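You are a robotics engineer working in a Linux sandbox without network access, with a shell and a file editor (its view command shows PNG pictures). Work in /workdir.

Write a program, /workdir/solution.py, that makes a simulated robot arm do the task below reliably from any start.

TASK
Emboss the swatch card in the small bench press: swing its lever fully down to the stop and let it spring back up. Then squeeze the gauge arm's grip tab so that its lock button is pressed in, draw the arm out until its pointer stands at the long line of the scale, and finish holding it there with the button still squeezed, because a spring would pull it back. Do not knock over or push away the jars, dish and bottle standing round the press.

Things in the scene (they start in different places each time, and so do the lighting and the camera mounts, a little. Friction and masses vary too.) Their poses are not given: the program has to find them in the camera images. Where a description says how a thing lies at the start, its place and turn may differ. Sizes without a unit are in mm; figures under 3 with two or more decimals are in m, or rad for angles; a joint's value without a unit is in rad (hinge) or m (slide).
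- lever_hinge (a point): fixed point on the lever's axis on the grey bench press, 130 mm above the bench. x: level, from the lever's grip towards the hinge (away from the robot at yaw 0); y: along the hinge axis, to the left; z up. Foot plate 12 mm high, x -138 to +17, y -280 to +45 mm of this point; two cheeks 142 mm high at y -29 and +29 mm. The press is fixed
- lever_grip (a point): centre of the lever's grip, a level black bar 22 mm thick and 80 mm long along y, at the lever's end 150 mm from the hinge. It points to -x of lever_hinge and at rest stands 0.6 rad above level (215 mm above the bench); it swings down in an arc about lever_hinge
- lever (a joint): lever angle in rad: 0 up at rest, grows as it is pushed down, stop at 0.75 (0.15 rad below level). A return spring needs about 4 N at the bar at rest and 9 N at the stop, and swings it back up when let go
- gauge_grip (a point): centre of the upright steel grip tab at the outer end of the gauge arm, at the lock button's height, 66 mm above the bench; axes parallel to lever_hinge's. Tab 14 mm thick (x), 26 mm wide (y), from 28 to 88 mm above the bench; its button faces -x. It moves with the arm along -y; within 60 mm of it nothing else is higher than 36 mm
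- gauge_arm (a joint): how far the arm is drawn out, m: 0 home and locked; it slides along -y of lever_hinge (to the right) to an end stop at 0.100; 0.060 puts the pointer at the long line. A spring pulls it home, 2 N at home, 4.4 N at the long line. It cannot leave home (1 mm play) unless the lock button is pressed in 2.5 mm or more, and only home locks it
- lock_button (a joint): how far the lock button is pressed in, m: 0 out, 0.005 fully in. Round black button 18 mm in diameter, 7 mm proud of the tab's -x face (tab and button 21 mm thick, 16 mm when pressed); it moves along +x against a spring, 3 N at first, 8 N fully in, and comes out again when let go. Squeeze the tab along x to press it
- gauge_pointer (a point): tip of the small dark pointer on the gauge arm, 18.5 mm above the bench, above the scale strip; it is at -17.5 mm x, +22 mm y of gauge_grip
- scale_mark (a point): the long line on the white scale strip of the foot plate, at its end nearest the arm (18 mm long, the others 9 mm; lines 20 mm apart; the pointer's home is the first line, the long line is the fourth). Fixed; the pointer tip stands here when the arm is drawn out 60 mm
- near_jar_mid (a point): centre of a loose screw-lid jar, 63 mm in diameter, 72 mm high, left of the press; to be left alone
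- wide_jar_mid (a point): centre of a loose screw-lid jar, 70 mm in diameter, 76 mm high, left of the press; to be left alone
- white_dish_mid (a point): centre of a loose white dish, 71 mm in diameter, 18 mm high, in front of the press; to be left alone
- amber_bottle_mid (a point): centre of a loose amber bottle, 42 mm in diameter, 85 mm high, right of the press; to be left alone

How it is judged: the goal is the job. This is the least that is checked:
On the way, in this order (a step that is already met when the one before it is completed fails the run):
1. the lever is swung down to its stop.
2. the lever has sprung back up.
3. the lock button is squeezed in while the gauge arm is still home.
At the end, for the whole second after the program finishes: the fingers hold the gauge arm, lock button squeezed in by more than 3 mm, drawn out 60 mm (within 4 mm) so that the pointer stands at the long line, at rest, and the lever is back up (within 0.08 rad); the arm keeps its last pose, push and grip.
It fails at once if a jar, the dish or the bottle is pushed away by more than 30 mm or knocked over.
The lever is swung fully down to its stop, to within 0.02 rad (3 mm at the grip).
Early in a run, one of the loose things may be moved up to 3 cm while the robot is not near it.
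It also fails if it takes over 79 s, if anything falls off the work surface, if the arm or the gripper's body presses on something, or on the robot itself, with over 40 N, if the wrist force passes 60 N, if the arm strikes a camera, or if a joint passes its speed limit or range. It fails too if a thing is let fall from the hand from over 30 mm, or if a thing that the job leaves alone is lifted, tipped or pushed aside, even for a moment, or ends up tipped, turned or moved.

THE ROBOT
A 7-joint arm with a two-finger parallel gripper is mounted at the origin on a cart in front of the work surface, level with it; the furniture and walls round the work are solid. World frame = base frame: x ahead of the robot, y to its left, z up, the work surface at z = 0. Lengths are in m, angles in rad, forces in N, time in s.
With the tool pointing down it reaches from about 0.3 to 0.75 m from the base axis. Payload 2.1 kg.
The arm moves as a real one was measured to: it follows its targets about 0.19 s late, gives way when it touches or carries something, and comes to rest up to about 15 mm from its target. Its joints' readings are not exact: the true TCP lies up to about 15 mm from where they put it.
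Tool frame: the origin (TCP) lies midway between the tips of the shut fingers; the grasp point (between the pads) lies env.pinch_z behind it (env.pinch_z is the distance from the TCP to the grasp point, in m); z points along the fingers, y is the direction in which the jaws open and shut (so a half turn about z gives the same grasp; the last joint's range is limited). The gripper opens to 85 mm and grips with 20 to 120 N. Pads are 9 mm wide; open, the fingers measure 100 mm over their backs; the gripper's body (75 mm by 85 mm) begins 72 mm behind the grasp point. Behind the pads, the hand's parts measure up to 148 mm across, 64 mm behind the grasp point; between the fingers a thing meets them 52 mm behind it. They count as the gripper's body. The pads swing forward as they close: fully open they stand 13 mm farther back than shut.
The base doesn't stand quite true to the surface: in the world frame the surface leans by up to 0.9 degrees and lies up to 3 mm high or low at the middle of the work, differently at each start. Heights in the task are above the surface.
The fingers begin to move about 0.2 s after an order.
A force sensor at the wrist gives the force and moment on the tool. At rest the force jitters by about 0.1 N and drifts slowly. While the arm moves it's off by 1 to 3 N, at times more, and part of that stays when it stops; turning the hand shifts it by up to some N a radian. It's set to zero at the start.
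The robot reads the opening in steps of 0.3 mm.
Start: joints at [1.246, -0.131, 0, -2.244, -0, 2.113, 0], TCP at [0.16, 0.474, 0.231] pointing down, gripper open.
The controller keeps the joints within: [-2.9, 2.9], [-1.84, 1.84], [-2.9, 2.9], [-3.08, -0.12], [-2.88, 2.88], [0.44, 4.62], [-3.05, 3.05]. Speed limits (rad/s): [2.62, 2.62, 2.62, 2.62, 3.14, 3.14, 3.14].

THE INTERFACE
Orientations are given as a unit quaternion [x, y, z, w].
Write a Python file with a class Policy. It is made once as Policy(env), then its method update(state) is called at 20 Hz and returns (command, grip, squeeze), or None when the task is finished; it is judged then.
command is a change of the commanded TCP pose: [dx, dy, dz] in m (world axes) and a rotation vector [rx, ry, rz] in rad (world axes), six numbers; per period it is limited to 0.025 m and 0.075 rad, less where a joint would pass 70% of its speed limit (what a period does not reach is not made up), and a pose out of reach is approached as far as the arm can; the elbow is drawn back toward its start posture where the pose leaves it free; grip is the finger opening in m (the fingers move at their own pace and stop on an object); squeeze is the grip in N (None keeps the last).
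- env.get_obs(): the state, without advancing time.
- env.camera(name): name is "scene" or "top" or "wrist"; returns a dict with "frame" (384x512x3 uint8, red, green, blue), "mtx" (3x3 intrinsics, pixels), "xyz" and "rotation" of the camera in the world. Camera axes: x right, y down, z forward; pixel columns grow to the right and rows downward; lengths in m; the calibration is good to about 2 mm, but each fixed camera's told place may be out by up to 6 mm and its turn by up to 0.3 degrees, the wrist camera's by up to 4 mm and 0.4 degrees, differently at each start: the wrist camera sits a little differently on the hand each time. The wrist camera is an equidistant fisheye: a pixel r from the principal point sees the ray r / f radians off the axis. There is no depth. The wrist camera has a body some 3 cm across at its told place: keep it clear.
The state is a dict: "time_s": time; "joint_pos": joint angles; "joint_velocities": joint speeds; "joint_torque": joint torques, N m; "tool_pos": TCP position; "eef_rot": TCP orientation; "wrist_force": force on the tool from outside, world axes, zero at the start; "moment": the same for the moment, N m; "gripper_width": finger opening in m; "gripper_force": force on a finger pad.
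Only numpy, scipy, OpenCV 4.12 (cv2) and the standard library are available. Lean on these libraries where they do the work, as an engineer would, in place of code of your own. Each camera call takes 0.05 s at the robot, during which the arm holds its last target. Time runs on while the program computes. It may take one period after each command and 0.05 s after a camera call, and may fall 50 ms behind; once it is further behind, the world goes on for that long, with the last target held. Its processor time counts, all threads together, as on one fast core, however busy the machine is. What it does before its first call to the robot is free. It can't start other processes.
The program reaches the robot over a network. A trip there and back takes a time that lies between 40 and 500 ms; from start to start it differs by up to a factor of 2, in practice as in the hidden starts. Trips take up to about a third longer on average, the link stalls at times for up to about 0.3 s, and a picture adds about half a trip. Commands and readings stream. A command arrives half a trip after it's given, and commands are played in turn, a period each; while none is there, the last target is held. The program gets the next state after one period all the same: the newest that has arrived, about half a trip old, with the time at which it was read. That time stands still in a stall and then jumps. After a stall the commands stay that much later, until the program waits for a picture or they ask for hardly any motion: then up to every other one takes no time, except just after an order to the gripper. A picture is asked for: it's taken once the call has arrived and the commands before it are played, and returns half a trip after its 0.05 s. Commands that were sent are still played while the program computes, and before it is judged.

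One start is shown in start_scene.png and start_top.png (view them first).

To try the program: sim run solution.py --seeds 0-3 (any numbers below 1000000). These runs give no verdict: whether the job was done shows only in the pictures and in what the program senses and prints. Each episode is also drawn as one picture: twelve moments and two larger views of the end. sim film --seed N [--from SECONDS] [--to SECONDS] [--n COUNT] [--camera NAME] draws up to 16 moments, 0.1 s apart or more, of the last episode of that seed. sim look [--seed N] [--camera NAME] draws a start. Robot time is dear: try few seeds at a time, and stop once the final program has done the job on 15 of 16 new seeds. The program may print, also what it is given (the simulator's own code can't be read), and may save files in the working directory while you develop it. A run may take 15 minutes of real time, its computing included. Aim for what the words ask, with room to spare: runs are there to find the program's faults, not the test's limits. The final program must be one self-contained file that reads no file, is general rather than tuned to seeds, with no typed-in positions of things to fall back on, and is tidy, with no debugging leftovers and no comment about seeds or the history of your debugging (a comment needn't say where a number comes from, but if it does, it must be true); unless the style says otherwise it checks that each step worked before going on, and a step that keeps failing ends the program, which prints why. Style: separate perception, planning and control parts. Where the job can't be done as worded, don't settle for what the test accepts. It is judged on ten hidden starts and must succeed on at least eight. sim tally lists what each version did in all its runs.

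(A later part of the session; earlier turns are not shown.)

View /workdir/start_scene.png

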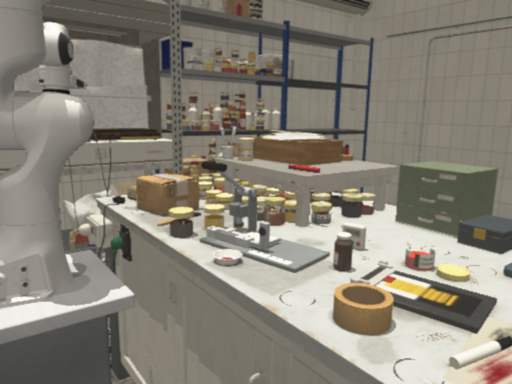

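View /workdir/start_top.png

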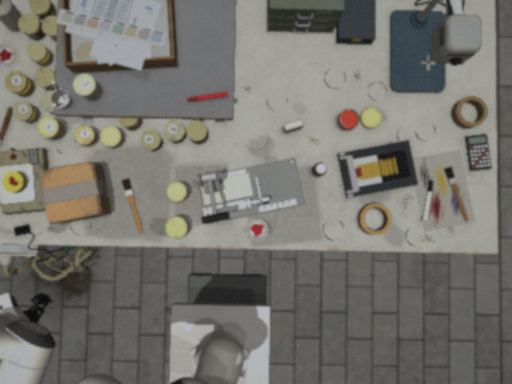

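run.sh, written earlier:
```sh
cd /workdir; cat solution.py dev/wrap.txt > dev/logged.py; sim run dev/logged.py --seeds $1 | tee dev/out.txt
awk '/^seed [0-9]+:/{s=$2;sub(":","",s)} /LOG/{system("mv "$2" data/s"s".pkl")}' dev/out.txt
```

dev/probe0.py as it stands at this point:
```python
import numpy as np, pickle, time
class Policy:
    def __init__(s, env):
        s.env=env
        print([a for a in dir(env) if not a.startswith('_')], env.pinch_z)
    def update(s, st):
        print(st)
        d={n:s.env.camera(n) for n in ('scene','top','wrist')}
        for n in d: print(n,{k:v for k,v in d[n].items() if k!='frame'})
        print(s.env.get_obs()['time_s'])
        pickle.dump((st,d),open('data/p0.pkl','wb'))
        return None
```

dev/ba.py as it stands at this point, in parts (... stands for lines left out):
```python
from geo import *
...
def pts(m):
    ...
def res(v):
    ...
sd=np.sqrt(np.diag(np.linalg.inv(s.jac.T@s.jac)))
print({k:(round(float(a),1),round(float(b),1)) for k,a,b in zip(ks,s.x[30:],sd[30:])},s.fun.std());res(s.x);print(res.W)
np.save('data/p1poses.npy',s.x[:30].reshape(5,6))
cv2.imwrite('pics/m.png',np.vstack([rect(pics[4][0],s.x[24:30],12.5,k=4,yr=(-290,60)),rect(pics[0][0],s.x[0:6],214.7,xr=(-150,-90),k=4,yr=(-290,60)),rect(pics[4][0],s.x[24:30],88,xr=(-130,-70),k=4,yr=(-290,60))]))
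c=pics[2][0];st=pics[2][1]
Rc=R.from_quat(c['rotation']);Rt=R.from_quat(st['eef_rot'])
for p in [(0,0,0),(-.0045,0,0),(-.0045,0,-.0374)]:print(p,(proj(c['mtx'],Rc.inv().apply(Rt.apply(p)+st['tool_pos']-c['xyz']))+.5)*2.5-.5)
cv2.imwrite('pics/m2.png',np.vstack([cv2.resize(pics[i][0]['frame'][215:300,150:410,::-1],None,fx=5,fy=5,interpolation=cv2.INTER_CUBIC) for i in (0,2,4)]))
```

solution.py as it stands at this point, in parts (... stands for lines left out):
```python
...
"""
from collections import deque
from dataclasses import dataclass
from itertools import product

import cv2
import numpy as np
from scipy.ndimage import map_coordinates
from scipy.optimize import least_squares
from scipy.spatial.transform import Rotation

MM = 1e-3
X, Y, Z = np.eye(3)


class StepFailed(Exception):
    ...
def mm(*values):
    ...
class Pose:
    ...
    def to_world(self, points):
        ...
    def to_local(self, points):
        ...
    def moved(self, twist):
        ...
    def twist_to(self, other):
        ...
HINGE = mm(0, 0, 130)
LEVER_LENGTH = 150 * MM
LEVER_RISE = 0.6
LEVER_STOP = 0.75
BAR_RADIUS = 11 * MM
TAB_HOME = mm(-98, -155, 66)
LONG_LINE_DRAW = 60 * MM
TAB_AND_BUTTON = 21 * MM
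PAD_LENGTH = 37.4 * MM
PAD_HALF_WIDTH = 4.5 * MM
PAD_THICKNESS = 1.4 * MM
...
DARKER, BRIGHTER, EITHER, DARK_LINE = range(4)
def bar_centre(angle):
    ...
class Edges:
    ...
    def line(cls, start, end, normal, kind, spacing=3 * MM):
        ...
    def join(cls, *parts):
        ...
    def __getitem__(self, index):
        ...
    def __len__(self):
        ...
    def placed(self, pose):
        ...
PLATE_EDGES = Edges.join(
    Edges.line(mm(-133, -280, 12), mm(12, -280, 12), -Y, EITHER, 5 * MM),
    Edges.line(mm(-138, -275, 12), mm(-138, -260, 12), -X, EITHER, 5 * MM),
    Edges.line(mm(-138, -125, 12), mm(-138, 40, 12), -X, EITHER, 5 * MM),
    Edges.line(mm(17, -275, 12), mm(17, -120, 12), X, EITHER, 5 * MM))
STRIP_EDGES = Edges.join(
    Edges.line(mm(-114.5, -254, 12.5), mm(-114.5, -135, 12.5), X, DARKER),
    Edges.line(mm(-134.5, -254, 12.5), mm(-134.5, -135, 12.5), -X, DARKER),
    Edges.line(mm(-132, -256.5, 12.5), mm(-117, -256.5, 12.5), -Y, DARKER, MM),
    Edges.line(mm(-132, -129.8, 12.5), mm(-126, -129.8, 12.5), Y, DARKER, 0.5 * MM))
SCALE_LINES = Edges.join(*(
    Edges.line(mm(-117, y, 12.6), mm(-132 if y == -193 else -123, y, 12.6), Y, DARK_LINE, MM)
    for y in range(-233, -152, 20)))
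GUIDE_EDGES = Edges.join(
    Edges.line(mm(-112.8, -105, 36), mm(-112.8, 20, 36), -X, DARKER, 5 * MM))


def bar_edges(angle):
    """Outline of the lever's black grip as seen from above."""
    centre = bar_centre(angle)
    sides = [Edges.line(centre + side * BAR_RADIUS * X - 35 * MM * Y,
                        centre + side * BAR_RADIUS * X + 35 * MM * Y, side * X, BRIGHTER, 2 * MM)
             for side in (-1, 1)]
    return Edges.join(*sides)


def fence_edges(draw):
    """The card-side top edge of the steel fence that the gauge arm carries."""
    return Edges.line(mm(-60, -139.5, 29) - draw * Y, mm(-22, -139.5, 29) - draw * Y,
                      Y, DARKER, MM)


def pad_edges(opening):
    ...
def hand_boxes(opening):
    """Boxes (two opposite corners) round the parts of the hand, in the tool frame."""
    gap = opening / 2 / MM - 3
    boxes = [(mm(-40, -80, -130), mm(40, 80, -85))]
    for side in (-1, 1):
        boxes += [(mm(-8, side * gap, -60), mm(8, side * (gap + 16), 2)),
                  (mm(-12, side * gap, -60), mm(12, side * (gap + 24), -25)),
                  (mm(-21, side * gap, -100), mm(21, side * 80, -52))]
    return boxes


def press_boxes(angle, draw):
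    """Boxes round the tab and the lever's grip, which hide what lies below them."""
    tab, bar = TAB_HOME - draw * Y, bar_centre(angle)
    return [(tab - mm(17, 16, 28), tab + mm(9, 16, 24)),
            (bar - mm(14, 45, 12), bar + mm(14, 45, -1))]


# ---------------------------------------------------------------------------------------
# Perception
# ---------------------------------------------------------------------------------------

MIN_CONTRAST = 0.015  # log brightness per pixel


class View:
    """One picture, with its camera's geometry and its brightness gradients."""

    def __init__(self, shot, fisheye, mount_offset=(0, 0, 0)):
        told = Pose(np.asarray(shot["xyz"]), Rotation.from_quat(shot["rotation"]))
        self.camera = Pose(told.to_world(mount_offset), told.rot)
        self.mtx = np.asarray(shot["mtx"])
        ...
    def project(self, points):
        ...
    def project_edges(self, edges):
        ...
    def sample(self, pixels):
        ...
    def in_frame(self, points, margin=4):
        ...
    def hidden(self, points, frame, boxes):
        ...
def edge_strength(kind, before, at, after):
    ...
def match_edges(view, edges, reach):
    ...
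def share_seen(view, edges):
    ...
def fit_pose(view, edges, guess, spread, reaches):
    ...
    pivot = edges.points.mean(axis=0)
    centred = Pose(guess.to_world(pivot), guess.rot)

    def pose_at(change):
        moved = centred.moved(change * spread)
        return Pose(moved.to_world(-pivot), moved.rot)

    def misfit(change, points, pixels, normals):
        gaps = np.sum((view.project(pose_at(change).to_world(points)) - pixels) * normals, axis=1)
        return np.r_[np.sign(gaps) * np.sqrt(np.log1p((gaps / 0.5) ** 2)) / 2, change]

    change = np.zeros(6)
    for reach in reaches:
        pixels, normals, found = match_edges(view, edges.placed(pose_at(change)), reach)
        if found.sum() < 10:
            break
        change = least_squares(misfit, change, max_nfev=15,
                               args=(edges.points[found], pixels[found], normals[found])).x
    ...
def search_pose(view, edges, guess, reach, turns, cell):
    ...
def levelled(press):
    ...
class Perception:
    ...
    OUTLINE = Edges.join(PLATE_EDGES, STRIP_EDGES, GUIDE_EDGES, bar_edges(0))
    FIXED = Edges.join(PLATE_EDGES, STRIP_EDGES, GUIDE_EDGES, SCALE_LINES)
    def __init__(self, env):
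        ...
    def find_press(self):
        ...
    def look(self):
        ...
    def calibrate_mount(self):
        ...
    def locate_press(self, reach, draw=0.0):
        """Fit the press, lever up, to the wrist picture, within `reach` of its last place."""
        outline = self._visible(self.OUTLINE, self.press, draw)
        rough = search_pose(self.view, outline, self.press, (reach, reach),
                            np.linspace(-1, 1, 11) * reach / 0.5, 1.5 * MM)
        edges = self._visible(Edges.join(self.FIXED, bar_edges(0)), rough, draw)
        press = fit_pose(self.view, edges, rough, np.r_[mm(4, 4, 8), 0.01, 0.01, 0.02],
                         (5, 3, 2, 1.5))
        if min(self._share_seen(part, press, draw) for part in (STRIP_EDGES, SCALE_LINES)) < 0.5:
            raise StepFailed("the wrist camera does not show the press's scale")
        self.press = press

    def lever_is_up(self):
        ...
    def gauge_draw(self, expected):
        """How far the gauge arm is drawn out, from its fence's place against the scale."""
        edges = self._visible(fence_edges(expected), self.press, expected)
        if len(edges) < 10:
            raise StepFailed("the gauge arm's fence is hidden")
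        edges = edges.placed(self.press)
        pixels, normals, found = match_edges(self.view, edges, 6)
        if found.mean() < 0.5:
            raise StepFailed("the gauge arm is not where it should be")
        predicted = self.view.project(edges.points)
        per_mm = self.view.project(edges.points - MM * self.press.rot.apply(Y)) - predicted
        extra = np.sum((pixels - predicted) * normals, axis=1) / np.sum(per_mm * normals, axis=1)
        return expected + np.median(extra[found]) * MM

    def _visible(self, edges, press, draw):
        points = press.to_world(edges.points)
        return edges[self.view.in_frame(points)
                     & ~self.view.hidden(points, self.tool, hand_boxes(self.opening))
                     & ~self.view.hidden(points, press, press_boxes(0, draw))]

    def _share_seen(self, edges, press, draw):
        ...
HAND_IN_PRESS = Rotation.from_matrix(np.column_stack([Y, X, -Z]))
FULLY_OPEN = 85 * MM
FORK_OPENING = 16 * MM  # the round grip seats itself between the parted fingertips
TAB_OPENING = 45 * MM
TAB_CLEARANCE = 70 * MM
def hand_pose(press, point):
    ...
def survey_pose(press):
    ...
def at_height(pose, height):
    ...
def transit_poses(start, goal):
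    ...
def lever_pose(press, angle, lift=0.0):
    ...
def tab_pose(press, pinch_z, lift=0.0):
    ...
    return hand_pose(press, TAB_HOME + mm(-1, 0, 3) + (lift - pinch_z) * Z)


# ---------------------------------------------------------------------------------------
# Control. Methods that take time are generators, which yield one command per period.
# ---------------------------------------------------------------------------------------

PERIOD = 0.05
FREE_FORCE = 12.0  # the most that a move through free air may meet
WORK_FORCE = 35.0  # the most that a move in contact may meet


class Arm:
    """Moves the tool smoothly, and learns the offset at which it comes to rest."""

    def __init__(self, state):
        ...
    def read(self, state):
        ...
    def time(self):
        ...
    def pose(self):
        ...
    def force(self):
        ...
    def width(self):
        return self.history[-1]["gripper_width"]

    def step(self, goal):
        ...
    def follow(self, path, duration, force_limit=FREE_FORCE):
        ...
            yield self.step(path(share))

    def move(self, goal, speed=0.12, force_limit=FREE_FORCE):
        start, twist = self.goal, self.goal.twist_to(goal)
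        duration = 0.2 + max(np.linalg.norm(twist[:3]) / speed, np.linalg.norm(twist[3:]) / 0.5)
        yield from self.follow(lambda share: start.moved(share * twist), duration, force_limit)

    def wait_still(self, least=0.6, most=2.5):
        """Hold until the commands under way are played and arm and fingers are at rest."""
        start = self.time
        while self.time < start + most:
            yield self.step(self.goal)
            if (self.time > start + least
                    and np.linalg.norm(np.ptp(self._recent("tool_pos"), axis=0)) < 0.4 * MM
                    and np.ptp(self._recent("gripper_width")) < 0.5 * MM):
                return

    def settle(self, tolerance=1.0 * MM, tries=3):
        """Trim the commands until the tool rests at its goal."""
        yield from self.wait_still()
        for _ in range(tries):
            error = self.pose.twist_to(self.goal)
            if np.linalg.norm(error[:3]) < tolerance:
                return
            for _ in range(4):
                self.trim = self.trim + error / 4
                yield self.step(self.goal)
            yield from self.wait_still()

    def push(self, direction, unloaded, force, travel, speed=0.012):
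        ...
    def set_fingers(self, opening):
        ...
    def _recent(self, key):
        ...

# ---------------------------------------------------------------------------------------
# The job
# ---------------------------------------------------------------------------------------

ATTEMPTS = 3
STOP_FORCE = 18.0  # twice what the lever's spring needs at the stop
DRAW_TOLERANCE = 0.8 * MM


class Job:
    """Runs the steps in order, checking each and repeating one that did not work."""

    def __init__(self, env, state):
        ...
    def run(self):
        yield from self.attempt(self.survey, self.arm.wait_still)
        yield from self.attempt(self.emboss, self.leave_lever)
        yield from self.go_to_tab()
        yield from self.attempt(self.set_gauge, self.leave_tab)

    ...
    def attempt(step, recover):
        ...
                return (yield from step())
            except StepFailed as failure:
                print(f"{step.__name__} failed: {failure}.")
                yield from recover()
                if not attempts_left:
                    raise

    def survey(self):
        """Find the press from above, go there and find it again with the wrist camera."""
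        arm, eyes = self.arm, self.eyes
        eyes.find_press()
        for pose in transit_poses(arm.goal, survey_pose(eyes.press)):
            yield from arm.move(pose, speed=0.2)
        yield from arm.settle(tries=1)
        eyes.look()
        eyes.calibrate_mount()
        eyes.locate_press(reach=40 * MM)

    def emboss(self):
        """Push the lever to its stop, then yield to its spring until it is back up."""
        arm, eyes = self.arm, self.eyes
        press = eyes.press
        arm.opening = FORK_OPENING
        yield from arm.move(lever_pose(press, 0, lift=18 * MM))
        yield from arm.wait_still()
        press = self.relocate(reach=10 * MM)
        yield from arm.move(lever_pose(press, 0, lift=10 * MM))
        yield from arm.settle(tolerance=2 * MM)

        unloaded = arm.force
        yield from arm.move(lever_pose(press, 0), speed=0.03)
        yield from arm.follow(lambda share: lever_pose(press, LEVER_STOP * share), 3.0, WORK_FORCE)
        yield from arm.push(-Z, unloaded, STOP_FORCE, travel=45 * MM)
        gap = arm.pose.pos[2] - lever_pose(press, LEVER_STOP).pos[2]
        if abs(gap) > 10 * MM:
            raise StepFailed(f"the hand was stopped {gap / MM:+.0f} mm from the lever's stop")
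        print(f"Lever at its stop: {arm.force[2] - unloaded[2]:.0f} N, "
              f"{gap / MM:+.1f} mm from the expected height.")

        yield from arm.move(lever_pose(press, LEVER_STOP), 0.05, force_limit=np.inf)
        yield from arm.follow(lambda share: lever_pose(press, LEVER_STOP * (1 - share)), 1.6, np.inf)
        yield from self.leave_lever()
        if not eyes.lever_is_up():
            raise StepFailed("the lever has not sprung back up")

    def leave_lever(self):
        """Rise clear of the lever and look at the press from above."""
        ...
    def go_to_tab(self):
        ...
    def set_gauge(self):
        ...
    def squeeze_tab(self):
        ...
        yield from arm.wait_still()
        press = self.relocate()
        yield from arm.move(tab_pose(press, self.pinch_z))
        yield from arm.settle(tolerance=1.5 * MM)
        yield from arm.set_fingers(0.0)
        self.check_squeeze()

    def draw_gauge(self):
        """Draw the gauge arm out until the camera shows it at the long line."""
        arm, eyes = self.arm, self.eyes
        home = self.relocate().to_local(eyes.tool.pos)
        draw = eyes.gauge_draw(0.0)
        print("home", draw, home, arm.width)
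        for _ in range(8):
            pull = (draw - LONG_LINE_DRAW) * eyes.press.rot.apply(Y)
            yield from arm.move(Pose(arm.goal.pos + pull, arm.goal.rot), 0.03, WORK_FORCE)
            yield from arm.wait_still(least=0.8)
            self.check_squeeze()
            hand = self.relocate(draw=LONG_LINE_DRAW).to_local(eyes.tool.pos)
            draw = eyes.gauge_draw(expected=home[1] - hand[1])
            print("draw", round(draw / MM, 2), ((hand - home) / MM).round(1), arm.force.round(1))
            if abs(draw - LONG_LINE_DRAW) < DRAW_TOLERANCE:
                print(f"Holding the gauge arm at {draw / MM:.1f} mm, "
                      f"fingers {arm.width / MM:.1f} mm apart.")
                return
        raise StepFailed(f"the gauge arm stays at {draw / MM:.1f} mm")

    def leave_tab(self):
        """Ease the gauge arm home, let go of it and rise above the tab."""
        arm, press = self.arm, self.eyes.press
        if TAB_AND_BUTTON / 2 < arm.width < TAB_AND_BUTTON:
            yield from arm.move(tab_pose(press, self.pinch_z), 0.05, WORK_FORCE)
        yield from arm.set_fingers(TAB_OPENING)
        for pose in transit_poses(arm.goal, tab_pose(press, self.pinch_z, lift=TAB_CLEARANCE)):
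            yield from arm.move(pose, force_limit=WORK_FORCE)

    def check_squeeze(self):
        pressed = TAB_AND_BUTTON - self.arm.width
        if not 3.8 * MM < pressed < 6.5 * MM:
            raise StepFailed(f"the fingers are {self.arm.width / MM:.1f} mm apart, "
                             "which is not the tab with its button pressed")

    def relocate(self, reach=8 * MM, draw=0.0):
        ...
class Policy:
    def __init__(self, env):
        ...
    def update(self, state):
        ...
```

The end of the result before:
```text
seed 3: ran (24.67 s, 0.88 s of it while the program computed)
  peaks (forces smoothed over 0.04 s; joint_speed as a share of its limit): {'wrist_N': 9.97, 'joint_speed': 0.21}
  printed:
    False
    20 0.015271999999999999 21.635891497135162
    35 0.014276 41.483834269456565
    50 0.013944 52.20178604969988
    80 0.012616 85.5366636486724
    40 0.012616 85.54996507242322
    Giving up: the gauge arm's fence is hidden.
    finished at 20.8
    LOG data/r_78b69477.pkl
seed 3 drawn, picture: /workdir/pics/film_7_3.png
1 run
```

```bash
cd /workdir; cat > dev/rep.py <<'E'
import sys;sys.path.insert(0,'/workdir')
from solution import *
import pickle,time
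np.set_printoptions(suppress=True,precision=3,linewidth=170)
class Env:
    def camera(s,n): return s.c
    def get_obs(s): return s.st
def draw(P,c,d,k=2):
    im=cv2.resize(c['frame'][:,:,::-1],None,fx=k,fy=k,interpolation=cv2.INTER_CUBIC)
    e=P._visible(Edges.join(P.FIXED,bar_edges(0),fence_edges(d)),P.press,d).placed(P.press)
    if P.opening>.08:e=Edges.join(e,pad_edges(P.opening).placed(P.tool))
    f=match_edges(P.view,e,1.5)[2]
    for u,o in zip(P.view.project(e.points),f): u=((u+.5)*k-.5).round().astype(int);im[u[1],u[0]]=(0,200,0) if o else (0,0,255)
    return im[:620,220:760]
ims=[]
for a in sys.argv[1:]:
    s,*show=a.split(':');log,pics=pickle.load(open(f'data/s{s}.pkl','rb'));e=Env();P=Perception(e);home=None
    for i,(n,e.c,e.st) in enumerate(pics):
        if n=='top':
            P.find_press();print('seed',s,P.press.to_world(TAB_HOME)*1e3,P.press.rot.as_rotvec())
        if n!='wrist':continue
        P.look()
        if i==1:P.calibrate_mount();print(' mount',P.mount_offset*1e3,share_seen(P.view,pad_edges(P.opening).placed(P.tool)))
        held=e.st['gripper_force']>15 and P.tool.pos[2]<.09
        if held and home is None:home=P.tool.pos
        d=np.linalg.norm(P.tool.pos-home) if held else 0;g=''
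        try:
            P.locate_press(.04 if i==1 else .015,d)
            if held:g='%.2f'%(P.gauge_draw(d)*1e3)
        except StepFailed as x:g=x
        print(' ',i,(P.press.to_world(TAB_HOME)*1e3).round(1),P.press.rot.as_rotvec(),(P.press.to_local(P.tool.pos)*1e3).round(1),np.array([P._share_seen(x,P.press,d) for x in (STRIP_EDGES,SCALE_LINES,PLATE_EDGES,GUIDE_EDGES,bar_edges(0))]).round(2),g)
        if str(i) in show:ims.append(draw(P,e.c,d))
if ims:
    while len(ims)%3:ims.append(ims[0]*0)
    cv2.imwrite('pics/m.png',np.vstack([np.hstack(ims[i:i+3]) for i in range(0,len(ims),3)]))
E
python3 dev/rep.py 1 2:1:5 3:1:2:3:6
```

View /workdir/pics/m.png

```text
seed 1 [ 510.332 -104.631   65.348] [0.    0.    0.329]
 mount [ 2.93  -1.574 -0.823] 1.0
  1 [ 527.9 -128.1   73.7] [-0.01  -0.003  0.345] [-137.4  -39.2  292.7] [0.95 1.   1.   1.   1.  ] 
  2 [ 527.8 -125.7   73.6] [-0.012 -0.004  0.348] [-120.2  -27.6  242.7] [1. 1. 1. 1. 1.] 
  3 [ 526.3 -129.2   74.6] [-0.015  0.003  0.343] [-130.7  -58.9  297.1] [0.95 1.   1.   1.   1.  ] 
  4 [ 522.1 -122.5   69.9] [-0.027  0.005  0.351] [-100.4 -160.6  125.6] [1. 1. 1. 0. 0.] 
  5 [ 522.2 -119.    70.3] [-0.026  0.012  0.354] [ -99.1 -155.9   50.7] [1. 1. 1. 0. 0.] 
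  6 [ 522.9 -121.5   70.3] [-0.032  0.012  0.353] [ -99.  -151.2  116.2] [1. 1. 1. 0. 0.] 
  7 [ 522.4 -119.1   70.2] [-0.027  0.011  0.355] [-101.4 -151.4   54.4] [0.99 1.   1.   0.   0.  ] 
  8 [ 522.8 -121.6   70. ] [-0.032  0.008  0.352] [ -99.3 -152.6  116.6] [1. 1. 1. 0. 0.] 
  9 [ 522.3 -119.1   70.1] [-0.027  0.01   0.355] [-101.4 -151.3   54.1] [0.99 1.   1.   0.   0.  ] 
  10 [ 522.7 -121.4   70.2] [-0.031  0.01   0.353] [ -97.1 -158.8  115.4] [1. 1. 1. 0. 0.] 
seed 2 [ 477.617 -126.616   66.272] [-0.    -0.    -0.141]
 mount [-0.36  -3.026 -1.659] 0.9935064935064936
  1 [ 482.8 -147.6   73.8] [ 0.005 -0.017 -0.148] [-135.5  -44.4  292.3] [0.99 1.   0.83 0.82 0.62] 
  2 [ 482.8 -145.9   73.6] [ 0.009 -0.021 -0.152] [-118.5  -23.9  241.3] [1.   1.   1.   0.88 0.5 ] 
  3 [ 480.8 -149.3   74.5] [-0.001 -0.023 -0.16 ] [-123.1  -58.1  299.6] [0.98 1.   0.9  0.83 1.  ] 
  4 [ 477.5 -141.6   68.5] [-0.009 -0.016 -0.144] [ -98.1 -161.2  126.5] [0.96 1.   0.99 0.   0.  ] 
  5 [ 478.8 -138.1   68.5] [-0.007 -0.003 -0.14 ] [ -99.7 -156.9   51. ] [1.   1.   0.98 0.   0.  ] 
  6 [ 479.  -141.4   69.1] [-0.012 -0.002 -0.144] [ -95.7 -152.1  117.6] [1. 1. 1. 0. 0.] 
  7 [ 479.  -138.6   68.6] [-0.007 -0.    -0.14 ] [-103.7 -155.5   54.8] [1.   1.   0.98 0.   0.  ] 
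  8 [ 478.9 -141.1   69.1] [-0.012 -0.003 -0.143] [-100.5 -153.3  115.9] [0.97 1.   0.97 0.   0.  ] 
  9 [ 479.1 -138.5   68.6] [-0.008  0.001 -0.14 ] [-103.6 -154.8   54.8] [1.   1.   0.98 0.   0.  ] 
  10 [ 478.9 -141.1   68.8] [-0.012 -0.004 -0.144] [ -94.6 -154.   115.5] [1.   1.   0.99 0.   0.  ] 
seed 3 [ 459.539 -156.884   64.936] [-0.    -0.    -0.238]
 mount [ 0.116 -0.39   1.047] 1.0
  1 [ 472.8 -168.4   74. ] [-0.005 -0.016 -0.244] [-142.7  -58.3  291.8] [0.94 1.   0.95 1.   0.  ] 
  2 [ 467.3 -163.2   67.2] [-0.013 -0.015 -0.238] [ -90.  -159.6  125. ] [0.99 1.   1.   0.   0.  ] 
  3 [ 466.9 -159.4   66.3] [-0.011 -0.017 -0.234] [ -98.1 -158.    51.8] [1. 1. 1. 0. 0.] 
  4 [ 466.9 -159.3   66.4] [-0.009 -0.02  -0.234] [-100.3 -154.6   49.8] [0.99 1.   1.   0.   0.  ] the gauge arm's fence is hidden
  5 [ 466.8 -159.3   66.4] [-0.008 -0.021 -0.234] [-100.2 -154.5   49.9] [0.99 1.   1.   0.   0.  ] the gauge arm's fence is hidden
  6 [ 466.8 -159.4   66.4] [-0.008 -0.02  -0.234] [-100.1 -154.5   49.9] [0.99 1.   1.   0.   0.  ] the gauge arm's fence is hidden
  7 [ 466.8 -159.4   66.4] [-0.008 -0.022 -0.234] [ -99.9 -154.5   50.1] [0.99 1.   1.   0.   0.  ] the gauge arm's fence is hidden
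  8 [ 466.8 -159.4   66.4] [-0.008 -0.022 -0.234] [ -99.9 -154.5   50.1] [1. 1. 1. 0. 0.] the gauge arm's fence is hidden
  9 [ 466.8 -159.4   66.3] [-0.008 -0.022 -0.234] [ -99.9 -154.5   50.1] [1. 1. 1. 0. 0.] the gauge arm's fence is hidden
  10 [ 466.7 -159.3   66.3] [-0.009 -0.022 -0.234] [ -99.8 -154.5   50.2] [0.99 1.   1.   0.   0.  ] the gauge arm's fence is hidden
```

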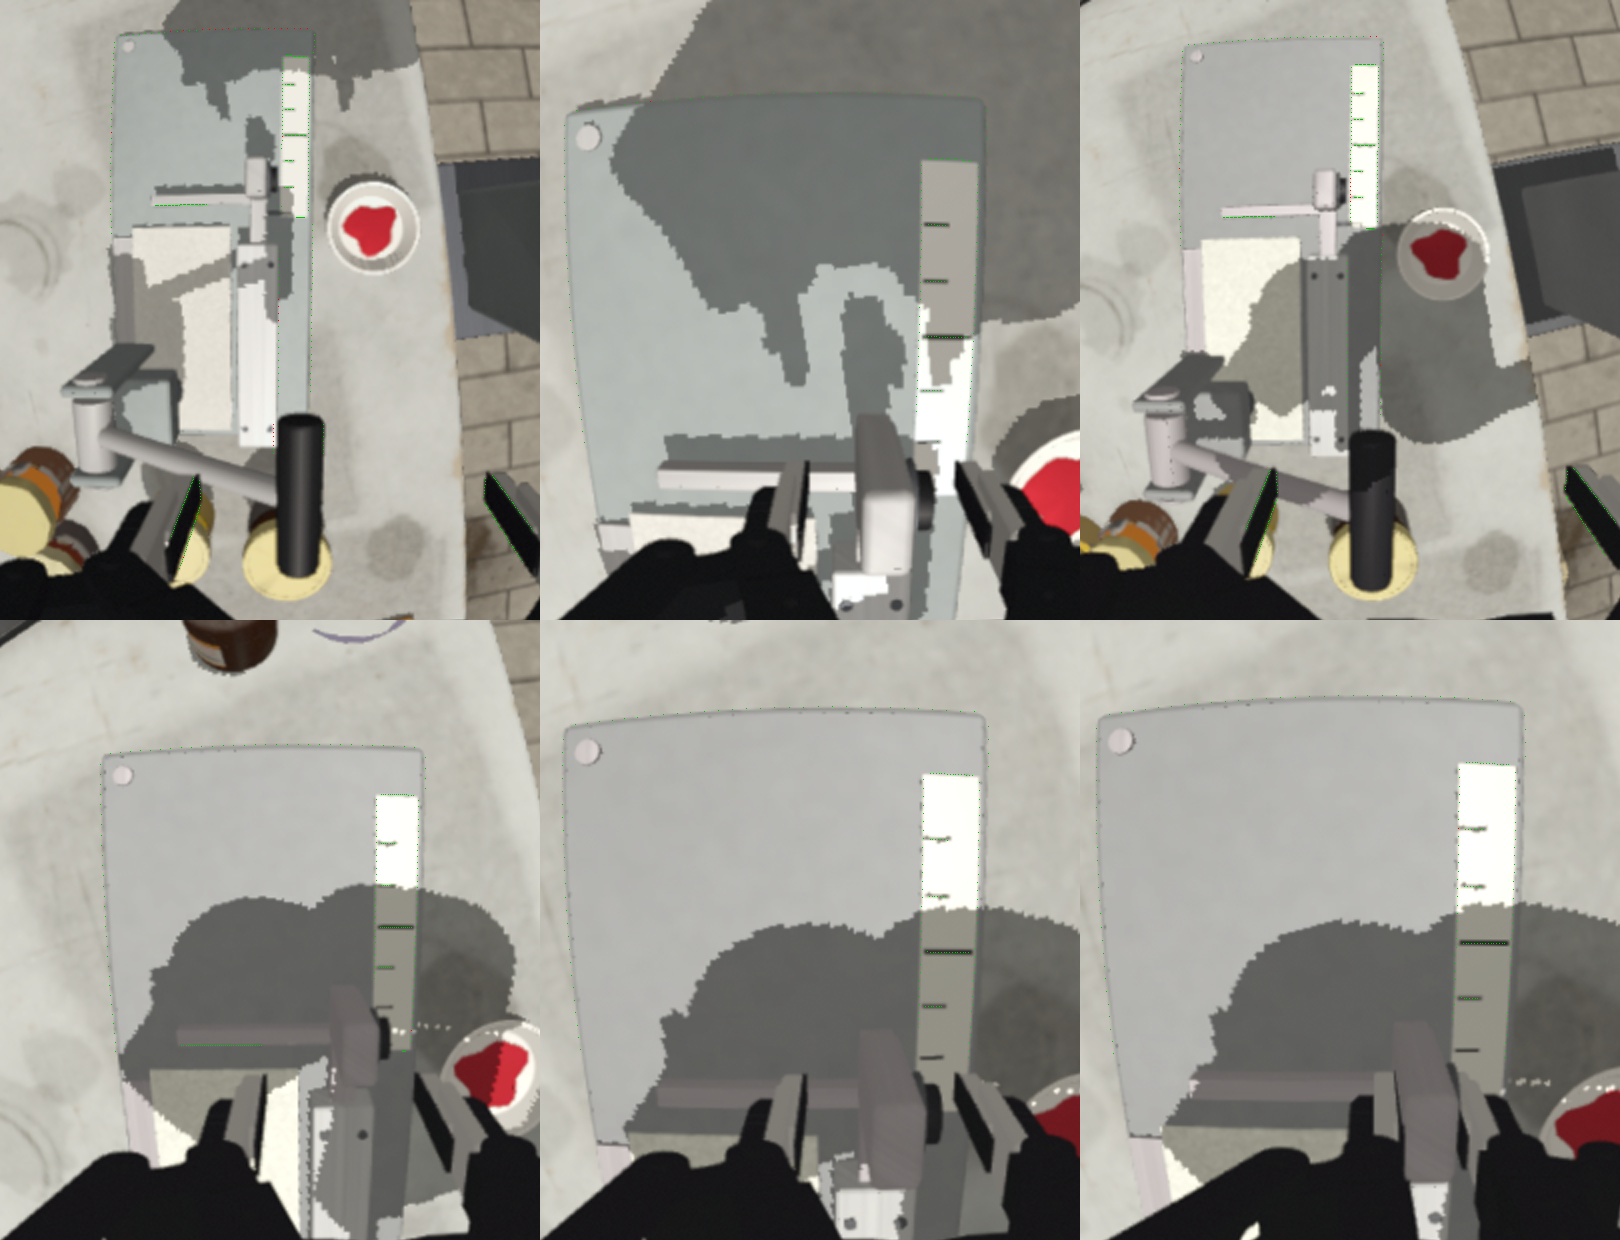

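```bash
cd /workdir; python3 - <<'E'
s=open('solution.py').read()
def rep(a,b):
    global s
    assert a in s,a
    s=s.replace(a,b)
rep("boxes = [(mm(-40, -80, -130), mm(40, 80, -85))]","boxes = [(mm(-40, -80, -160), mm(40, 80, -128))]")
rep("mm(12, side * (gap + 24), -25)","mm(12, side * (gap + 24), -35)")
rep("(mm(-21, side * gap, -100), mm(21, side * 80, -52))","(mm(-12, side * gap, -128), mm(12, side * 80, -57))")
rep("def misfit(change, points, pixels, normals):","def misfit(change, points, pixels, normals, slack):")
rep("(gaps / 0.5)","(gaps / slack)")
rep('''        change = least_squares(misfit, change, max_nfev=15,
                               args=(edges.points[found], pixels[found], normals[found])).x''','''        matches = edges.points[found], pixels[found], normals[found]
        change = least_squares(misfit, change, args=(*matches, reach / 3), max_nfev=15).x''')
rep('''np.r_[mm(4, 4, 8), 0.01, 0.01, 0.02],
                         (5, 3, 2, 1.5))''','''np.r_[mm(4, 4, 8), 0.02, 0.02, 0.02],
                         (8, 6, 4, 2, 1.5))''')
rep('''        return self.history[-1]["gripper_width"]
''','''        """The gap between the pads; under load the reading falls short of it."""
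        state = self.history[-1]
        return state["gripper_width"] + FINGER_GIVE * state["gripper_force"]
''')
rep("PERIOD = 0.05\n","PERIOD = 0.05\nFINGER_GIVE = 0.041 * MM  # per newton of grip\n")
rep("if not 3.8 * MM < pressed < 6.5 * MM","if not 3.8 * MM < pressed < 6.3 * MM")
a=s.index("        edges = self._visible(fence_edges(expected)"); b=s.index("    def _visible")
s=s[:a]+'''        draws = expected + np.arange(-2.5, 2.51, 0.1) * MM
        fence = self._visible(fence_edges(expected), self.press, expected).points
        if len(fence) < 10:
            return None
        points = fence - (draws - expected)[:, None, None] * Y
        colours = [self.view.sample(self.view.project(self.press.to_world(
            points.reshape(-1, 3) + step * Y)).reshape(len(draws), -1, 2))
            for step in mm(-0.7, 0, 0.7)]
        strength = np.median(edge_strength(DARKER, *colours), axis=1)
        best = strength.argmax()
        return draws[best] if 0 < best < len(draws) - 1 and strength[best] > MIN_CONTRAST else None

'''+s[b:]
rep('''            draw = eyes.gauge_draw(expected=home[1] - hand[1])
''','''            draw = eyes.gauge_draw(expected=home[1] - hand[1])
            if draw is None:
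                print("no fence")
                draw = home[1] - hand[1]
''')
open('solution.py','w').write(s)
E
sed -i "s/g='%.2f'%(P.gauge_draw(d)\*1e3)/g='%.2f'%((P.gauge_draw(d) or np.nan)*1e3)/" dev/rep.py
python3 dev/rep.py 1 2 3 | grep -v '^  [6-9] '; bash dev/run.sh 3-5
```

```text
seed 1 [ 510.306 -104.636   65.536] [0.    0.    0.327]
 mount [ 2.959 -1.415 -0.862] 1.0
  1 [ 527.6 -127.2   72.2] [-0.025 -0.006  0.345] [-137.4  -43.7  295.9] [0.95 1.   1.   1.   0.97] 
  2 [ 527.6 -125.2   73.4] [-0.018 -0.005  0.348] [-120.1  -29.3  243.7] [1. 1. 1. 1. 1.] 
  3 [ 525.7 -128.2   72.4] [-0.035 -0.004  0.344] [-129.8  -65.1  301.3] [0.95 1.   1.   1.   0.99] 
  4 [ 522.  -121.9   69.8] [-0.036  0.007  0.352] [-100.6 -161.7  125.6] [1.   1.   0.99 0.87 0.  ] 
  5 [ 522.1 -118.7   70.2] [-0.029  0.012  0.354] [ -99.1 -156.2   50.8] [1. 1. 1. 1. 0.] 
  10 [ 522.4 -121.2   70.1] [-0.032  0.007  0.353] [ -96.6 -159.1  115.5] [1. 1. 1. 1. 0.] 
seed 2 [ 477.93  -126.433   66.235] [-0.    -0.    -0.143]
 mount [-0.346 -2.951 -1.601] 1.0
  1 [ 482.8 -146.4   69.7] [-0.03  -0.031 -0.161] [-132.5  -53.7  300.4] [0.99 1.   0.84 0.87 0.97] 
  2 [ 482.6 -144.5   69.6] [-0.027 -0.032 -0.157] [-116.   -31.7  250.1] [1.   1.   1.   0.88 1.  ] 
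  3 [ 481.1 -147.    70. ] [-0.048 -0.027 -0.162] [-121.2  -71.5  308.4] [0.99 1.   0.9  0.85 1.  ] 
  4 [ 478.6 -140.8   68.5] [-0.025 -0.002 -0.145] [ -99.8 -163.1  126.5] [0.96 1.   0.93 0.65 0.  ] 
  5 [ 479.2 -137.9   68.4] [-0.011  0.002 -0.141] [-100.  -157.2   51.1] [1.   1.   0.99 1.   0.  ] 
  10 [ 478.9 -140.9   68.8] [-0.012 -0.005 -0.144] [ -94.5 -154.1  115.5] [1.   1.   0.98 0.62 0.  ] 
seed 3 [ 459.502 -156.661   65.113] [-0.    -0.    -0.241]
 mount [ 0.112 -0.292  1.004] 1.0
  1 [ 471.6 -167.6   69.7] [-0.026 -0.043 -0.247] [-134.7  -63.1  298.9] [1.   1.   0.95 1.   0.99] 
  2 [ 466.  -161.9   65.7] [-0.027 -0.034 -0.236] [ -87.2 -161.2  126.2] [1. 1. 1. 1. 0.] 
  3 [ 466.6 -159.    65.7] [-0.015 -0.023 -0.234] [ -97.7 -158.3   52.3] [1. 1. 1. 1. 0.] 
  4 [ 466.6 -159.1   66.2] [-0.01  -0.023 -0.233] [-100.  -154.7   50. ] [0.99 1.   1.   1.   0.  ] 0.10
  5 [ 466.7 -159.1   66.3] [-0.01  -0.021 -0.233] [-100.  -154.7   50. ] [0.99 1.   1.   0.67 0.  ] 0.01
  10 [ 466.7 -159.1   66.3] [-0.01  -0.022 -0.233] [ -99.8 -154.7   50.2] [0.99 1.   1.   0.5  0.  ] 0.04
seed 3: ran (42.77 s, 1.44 s of it while the program computed)
  peaks (forces smoothed over 0.04 s; joint_speed as a share of its limit): {'wrist_N': 24.0, 'joint_speed': 0.21}
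  printed:
    Lever at its stop: 23 N, +1.7 mm from the expected height.
    home 0.00010000000000000231 [-0.09934412 -0.15512703  0.05039808] 0.01615613850617409
    draw 46.86 [ -0.8 -46.6  -1.1] [2.  3.6 0.9]
    draw 59.51 [ -1.9 -58.8  -2.6] [2.1 4.4 1. ]
    Holding the gauge arm at 59.5 mm, fingers 16.2 mm apart.
    finished at 39.2
    LOG data/r_78b69477.pkl
seed 4: ran (44.93 s, 1.4 s of it while the program computed)
  peaks (forces smoothed over 0.04 s; joint_speed as a share of its limit): {'wrist_N': 23.21, 'joint_speed': 0.29}
  printed:
    Lever at its stop: 22 N, -0.2 mm from the expected height.
    home 0.000900000000000003 [-0.09975918 -0.15404743  0.0500743 ] 0.016123891503629625
    draw 47.12 [ -1.1 -46.4  -1.5] [-2.5  3.2  1. ]
    draw 59.04 [ -1.8 -58.4  -2.4] [-2.8  3.8  1.1]
    draw 59.99 [ -2.  -59.2  -2.8] [-2.6  3.7  1.1]
    Holding the gauge arm at 60.0 mm, fingers 16.1 mm apart.
    finished at 41.4
    LOG data/r_7b05b933.pkl
seed 5: ran (41.77 s, 1.36 s of it while the program computed)
  peaks (forces smoothed over 0.04 s; joint_speed as a share of its limit): {'wrist_N': 24.23, 'joint_speed': 0.22}
  printed:
    Lever at its stop: 22 N, +1.3 mm from the expected height.
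    home 0.00040000000000000257 [-0.09929614 -0.15562372  0.05071196] 0.016156199564469047
    draw 46.63 [ -0.8 -46.2  -1.4] [1.6 3.8 1.4]
    draw 59.32 [ -1.4 -58.5  -2.2] [1.8 3.8 1.1]
    Holding the gauge arm at 59.3 mm, fingers 16.2 mm apart.
    finished at 38.0
    LOG data/r_789d49a3.pkl
seed 3 drawn, picture: /workdir/pics/film_10_3.png
seed 4 drawn, picture: /workdir/pics/film_10_4.png
seed 5 drawn, picture: /workdir/pics/film_10_5.png
3 run
```

```bash
cd /workdir; python3 - <<'E'
s=open('solution.py').read()
def rep(a,b):
    global s
    assert a in s,a
    s=s.replace(a,b)
def span(a,b,t):
    global s
    i=s.index(a);j=s.index(b,i);s=s[:i]+t+s[j:]
span("def bar_edges","def fence_edges",'''def bar_edges():
    """Outline of the lever's black grip at rest, as seen from above and from its -y end."""
    centre = bar_centre(0)
    parts = []
    for side in (-1, 1):
        flank = centre + side * BAR_RADIUS * X
        end = centre + side * mm(0, 39.5, 10)
        parts += [Edges.line(flank - 35 * MM * Y, flank + 35 * MM * Y, side * X, BRIGHTER, 2 * MM),
                  Edges.line(end - 4 * MM * X, end + 4 * MM * X, side * Y, BRIGHTER, MM)]
    return Edges.join(*parts)


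''')
rep("bar_edges(0)","bar_edges()")
rep("def press_boxes(angle, draw)","def press_boxes(draw)");rep("draw * Y, bar_centre(angle)","draw * Y, bar_centre(0)");rep("press_boxes(0, draw)","press_boxes(draw)")
rep("One picture, with its camera's geometry and its brightness gradients.","One picture with its camera's geometry.")
rep("from scipy.ndimage import map_coordinates\n","")
rep('''"""How far the gauge arm is drawn out, from its fence's place against the scale."""''','''"""The gauge arm's draw, from its fence; None if that does not show near `expected`."""''')
rep('''        start = self.time
        while''','''        yield self.step(self.goal)
        start = self.time
        while''')
rep("least=0.6, most","least=0.55, most")
rep("FREE_FORCE = 12.0","FREE_FORCE = 15.0")
rep("DRAW_TOLERANCE = 0.8 * MM","DRAW_TOLERANCE = 1.0 * MM\nDRAW_FORCE = 18.0  # well over the gauge arm's spring; more means that it is locked or jammed")
rep('''        yield from self.attempt(self.survey, self.arm.wait_still)
''','''        yield from self.attempt(self.go_to_press, self.arm.wait_still)
        yield from self.attempt(self.survey, self.shift_view)
''')
span("    def survey(self)","    def emboss",'''    def go_to_press(self):
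        """Find the press in the top picture and bring the hand above it."""
        self.eyes.find_press()
        for pose in transit_poses(self.arm.goal, survey_pose(self.eyes.press)):
            yield from self.arm.move(pose, speed=0.2)

    def survey(self):
        """Calibrate the wrist camera and find the press with it."""
        yield from self.arm.settle(tries=1)
        self.eyes.look()
        self.eyes.calibrate_mount()
        self.eyes.locate_press(reach=45 * MM)

    def shift_view(self):
        """Move a little, so that the next picture has other shadows and background."""
        goal = self.arm.goal
        yield from self.arm.move(Pose(goal.to_world(mm(-15, 25, 0)), goal.rot))

''')
span("    def draw_gauge(self)","    def leave_tab",'''    def draw_gauge(self):
        """Draw the gauge arm out until two pictures in a row show it at the long line."""
        arm, eyes = self.arm, self.eyes
        hand_at_home = self.relocate().to_local(eyes.tool.pos)[1] + (eyes.gauge_draw(0.0) or 0.0)
        draw = 0.0
        for _ in range(9):
            was_there = abs(draw - LONG_LINE_DRAW) < DRAW_TOLERANCE
            if not was_there:
                pull = (draw - LONG_LINE_DRAW) * eyes.press.rot.apply(Y)
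                yield from arm.move(Pose(arm.goal.pos + pull, arm.goal.rot), 0.03, DRAW_FORCE)
            yield from arm.wait_still(least=0.8)
            self.check_squeeze()
            draw = self.read_gauge(hand_at_home)
            if was_there and abs(draw - LONG_LINE_DRAW) < DRAW_TOLERANCE:
                print(f"Holding the gauge arm at {draw / MM:.1f} mm, "
                      f"pads {arm.width / MM:.1f} mm apart.")
                return
        raise StepFailed(f"the gauge arm stays at {draw / MM:.1f} mm")

    def read_gauge(self, hand_at_home):
        """The draw as the fence shows it or, if it is too faint, the hand's way along the scale."""
        press = self.relocate(draw=LONG_LINE_DRAW)
        travel = hand_at_home - press.to_local(self.eyes.tool.pos)[1]
        draw = self.eyes.gauge_draw(expected=travel)
        return travel if draw is None else draw

''')
rep('''        yield from arm.move(lever_pose(press, LEVER_STOP), 0.05, force_limit=np.inf)
        yield from arm.follow(lambda share: lever_pose(press, LEVER_STOP * (1 - share)), 1.6, np.inf)
''','''        yield from arm.move(lever_pose(press, LEVER_STOP), 0.05, WORK_FORCE)
        yield from arm.follow(lambda share: lever_pose(press, LEVER_STOP * (1 - share)),
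                              1.6, WORK_FORCE)
''')
rep("WORK_FORCE = 35.0","WORK_FORCE = 38.0")
open('solution.py','w').write(s)
E
python3 dev/rep.py 1 2:1 3:1:9 4:2:9 5:2 | grep -v '^  [6-7] '
mkdir -p data/tops; for s in $(seq 100 135); do cp $(sim look --seed $s --camera top | awk '{print $2}') data/tops/$s.png; done
cat > dev/tops.py <<'E'
import sys;sys.path.insert(0,'/workdir')
from solution import *
import pickle,glob
class Env:
    def camera(s,n): return s.c
e=Env();P=Perception(e);st,d=pickle.load(open('data/p0.pkl','rb'));ims=[]
import solution;solution.levelled=lambda p:p
for f in sorted(glob.glob('data/tops/*')):
    im=cv2.imread(f);e.c=dict(d['top'],frame=im[:,:,::-1]);P.find_press();v=View(e.c,False)
    t='%.2f %.2f %.0f'%(*[share_seen(v,x.placed(P.press)) for x in (STRIP_EDGES,bar_edges())],P.press.rot.as_rotvec(degrees=True)[2])
    im=cv2.resize(im,None,fx=1.5,fy=1.5)
    for u in (v.project(P.OUTLINE.placed(P.press).points)*1.5+.25).round().astype(int): im[u[1],u[0]]=(0,0,255)
    im=im[190:380,250:510].copy();cv2.putText(im,t,(3,14),0,.5,(255,0,0));ims.append(im)
cv2.imwrite('pics/m2.png',np.vstack([np.hstack(ims[i:i+6]) for i in range(0,36,6)]))
E
python3 dev/tops.py
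```

View /workdir/pics/m.png

View /workdir/pics/m2.png

```text
seed 1 [ 510.414 -104.767   65.315] [0.    0.    0.327]
 mount [ 2.959 -1.415 -0.862] 1.0
Traceback (most recent call last):
  File "/workdir/dev/rep.py", line 31, in <module>
    print(' ',i,(P.press.to_world(TAB_HOME)*1e3).round(1),P.press.rot.as_rotvec(),(P.press.to_local(P.tool.pos)*1e3).round(1),np.array([P._share_seen(x,P.press,d) for x in (STRIP_EDGES,SCALE_LINES,PLATE_EDGES,GUIDE_EDGES,bar_edges(0))]).round(2),g)
                                                                                                                                                                                                                             ~~~~~~~~~^^^
TypeError: bar_edges() takes 0 positional arguments but 1 was given
```

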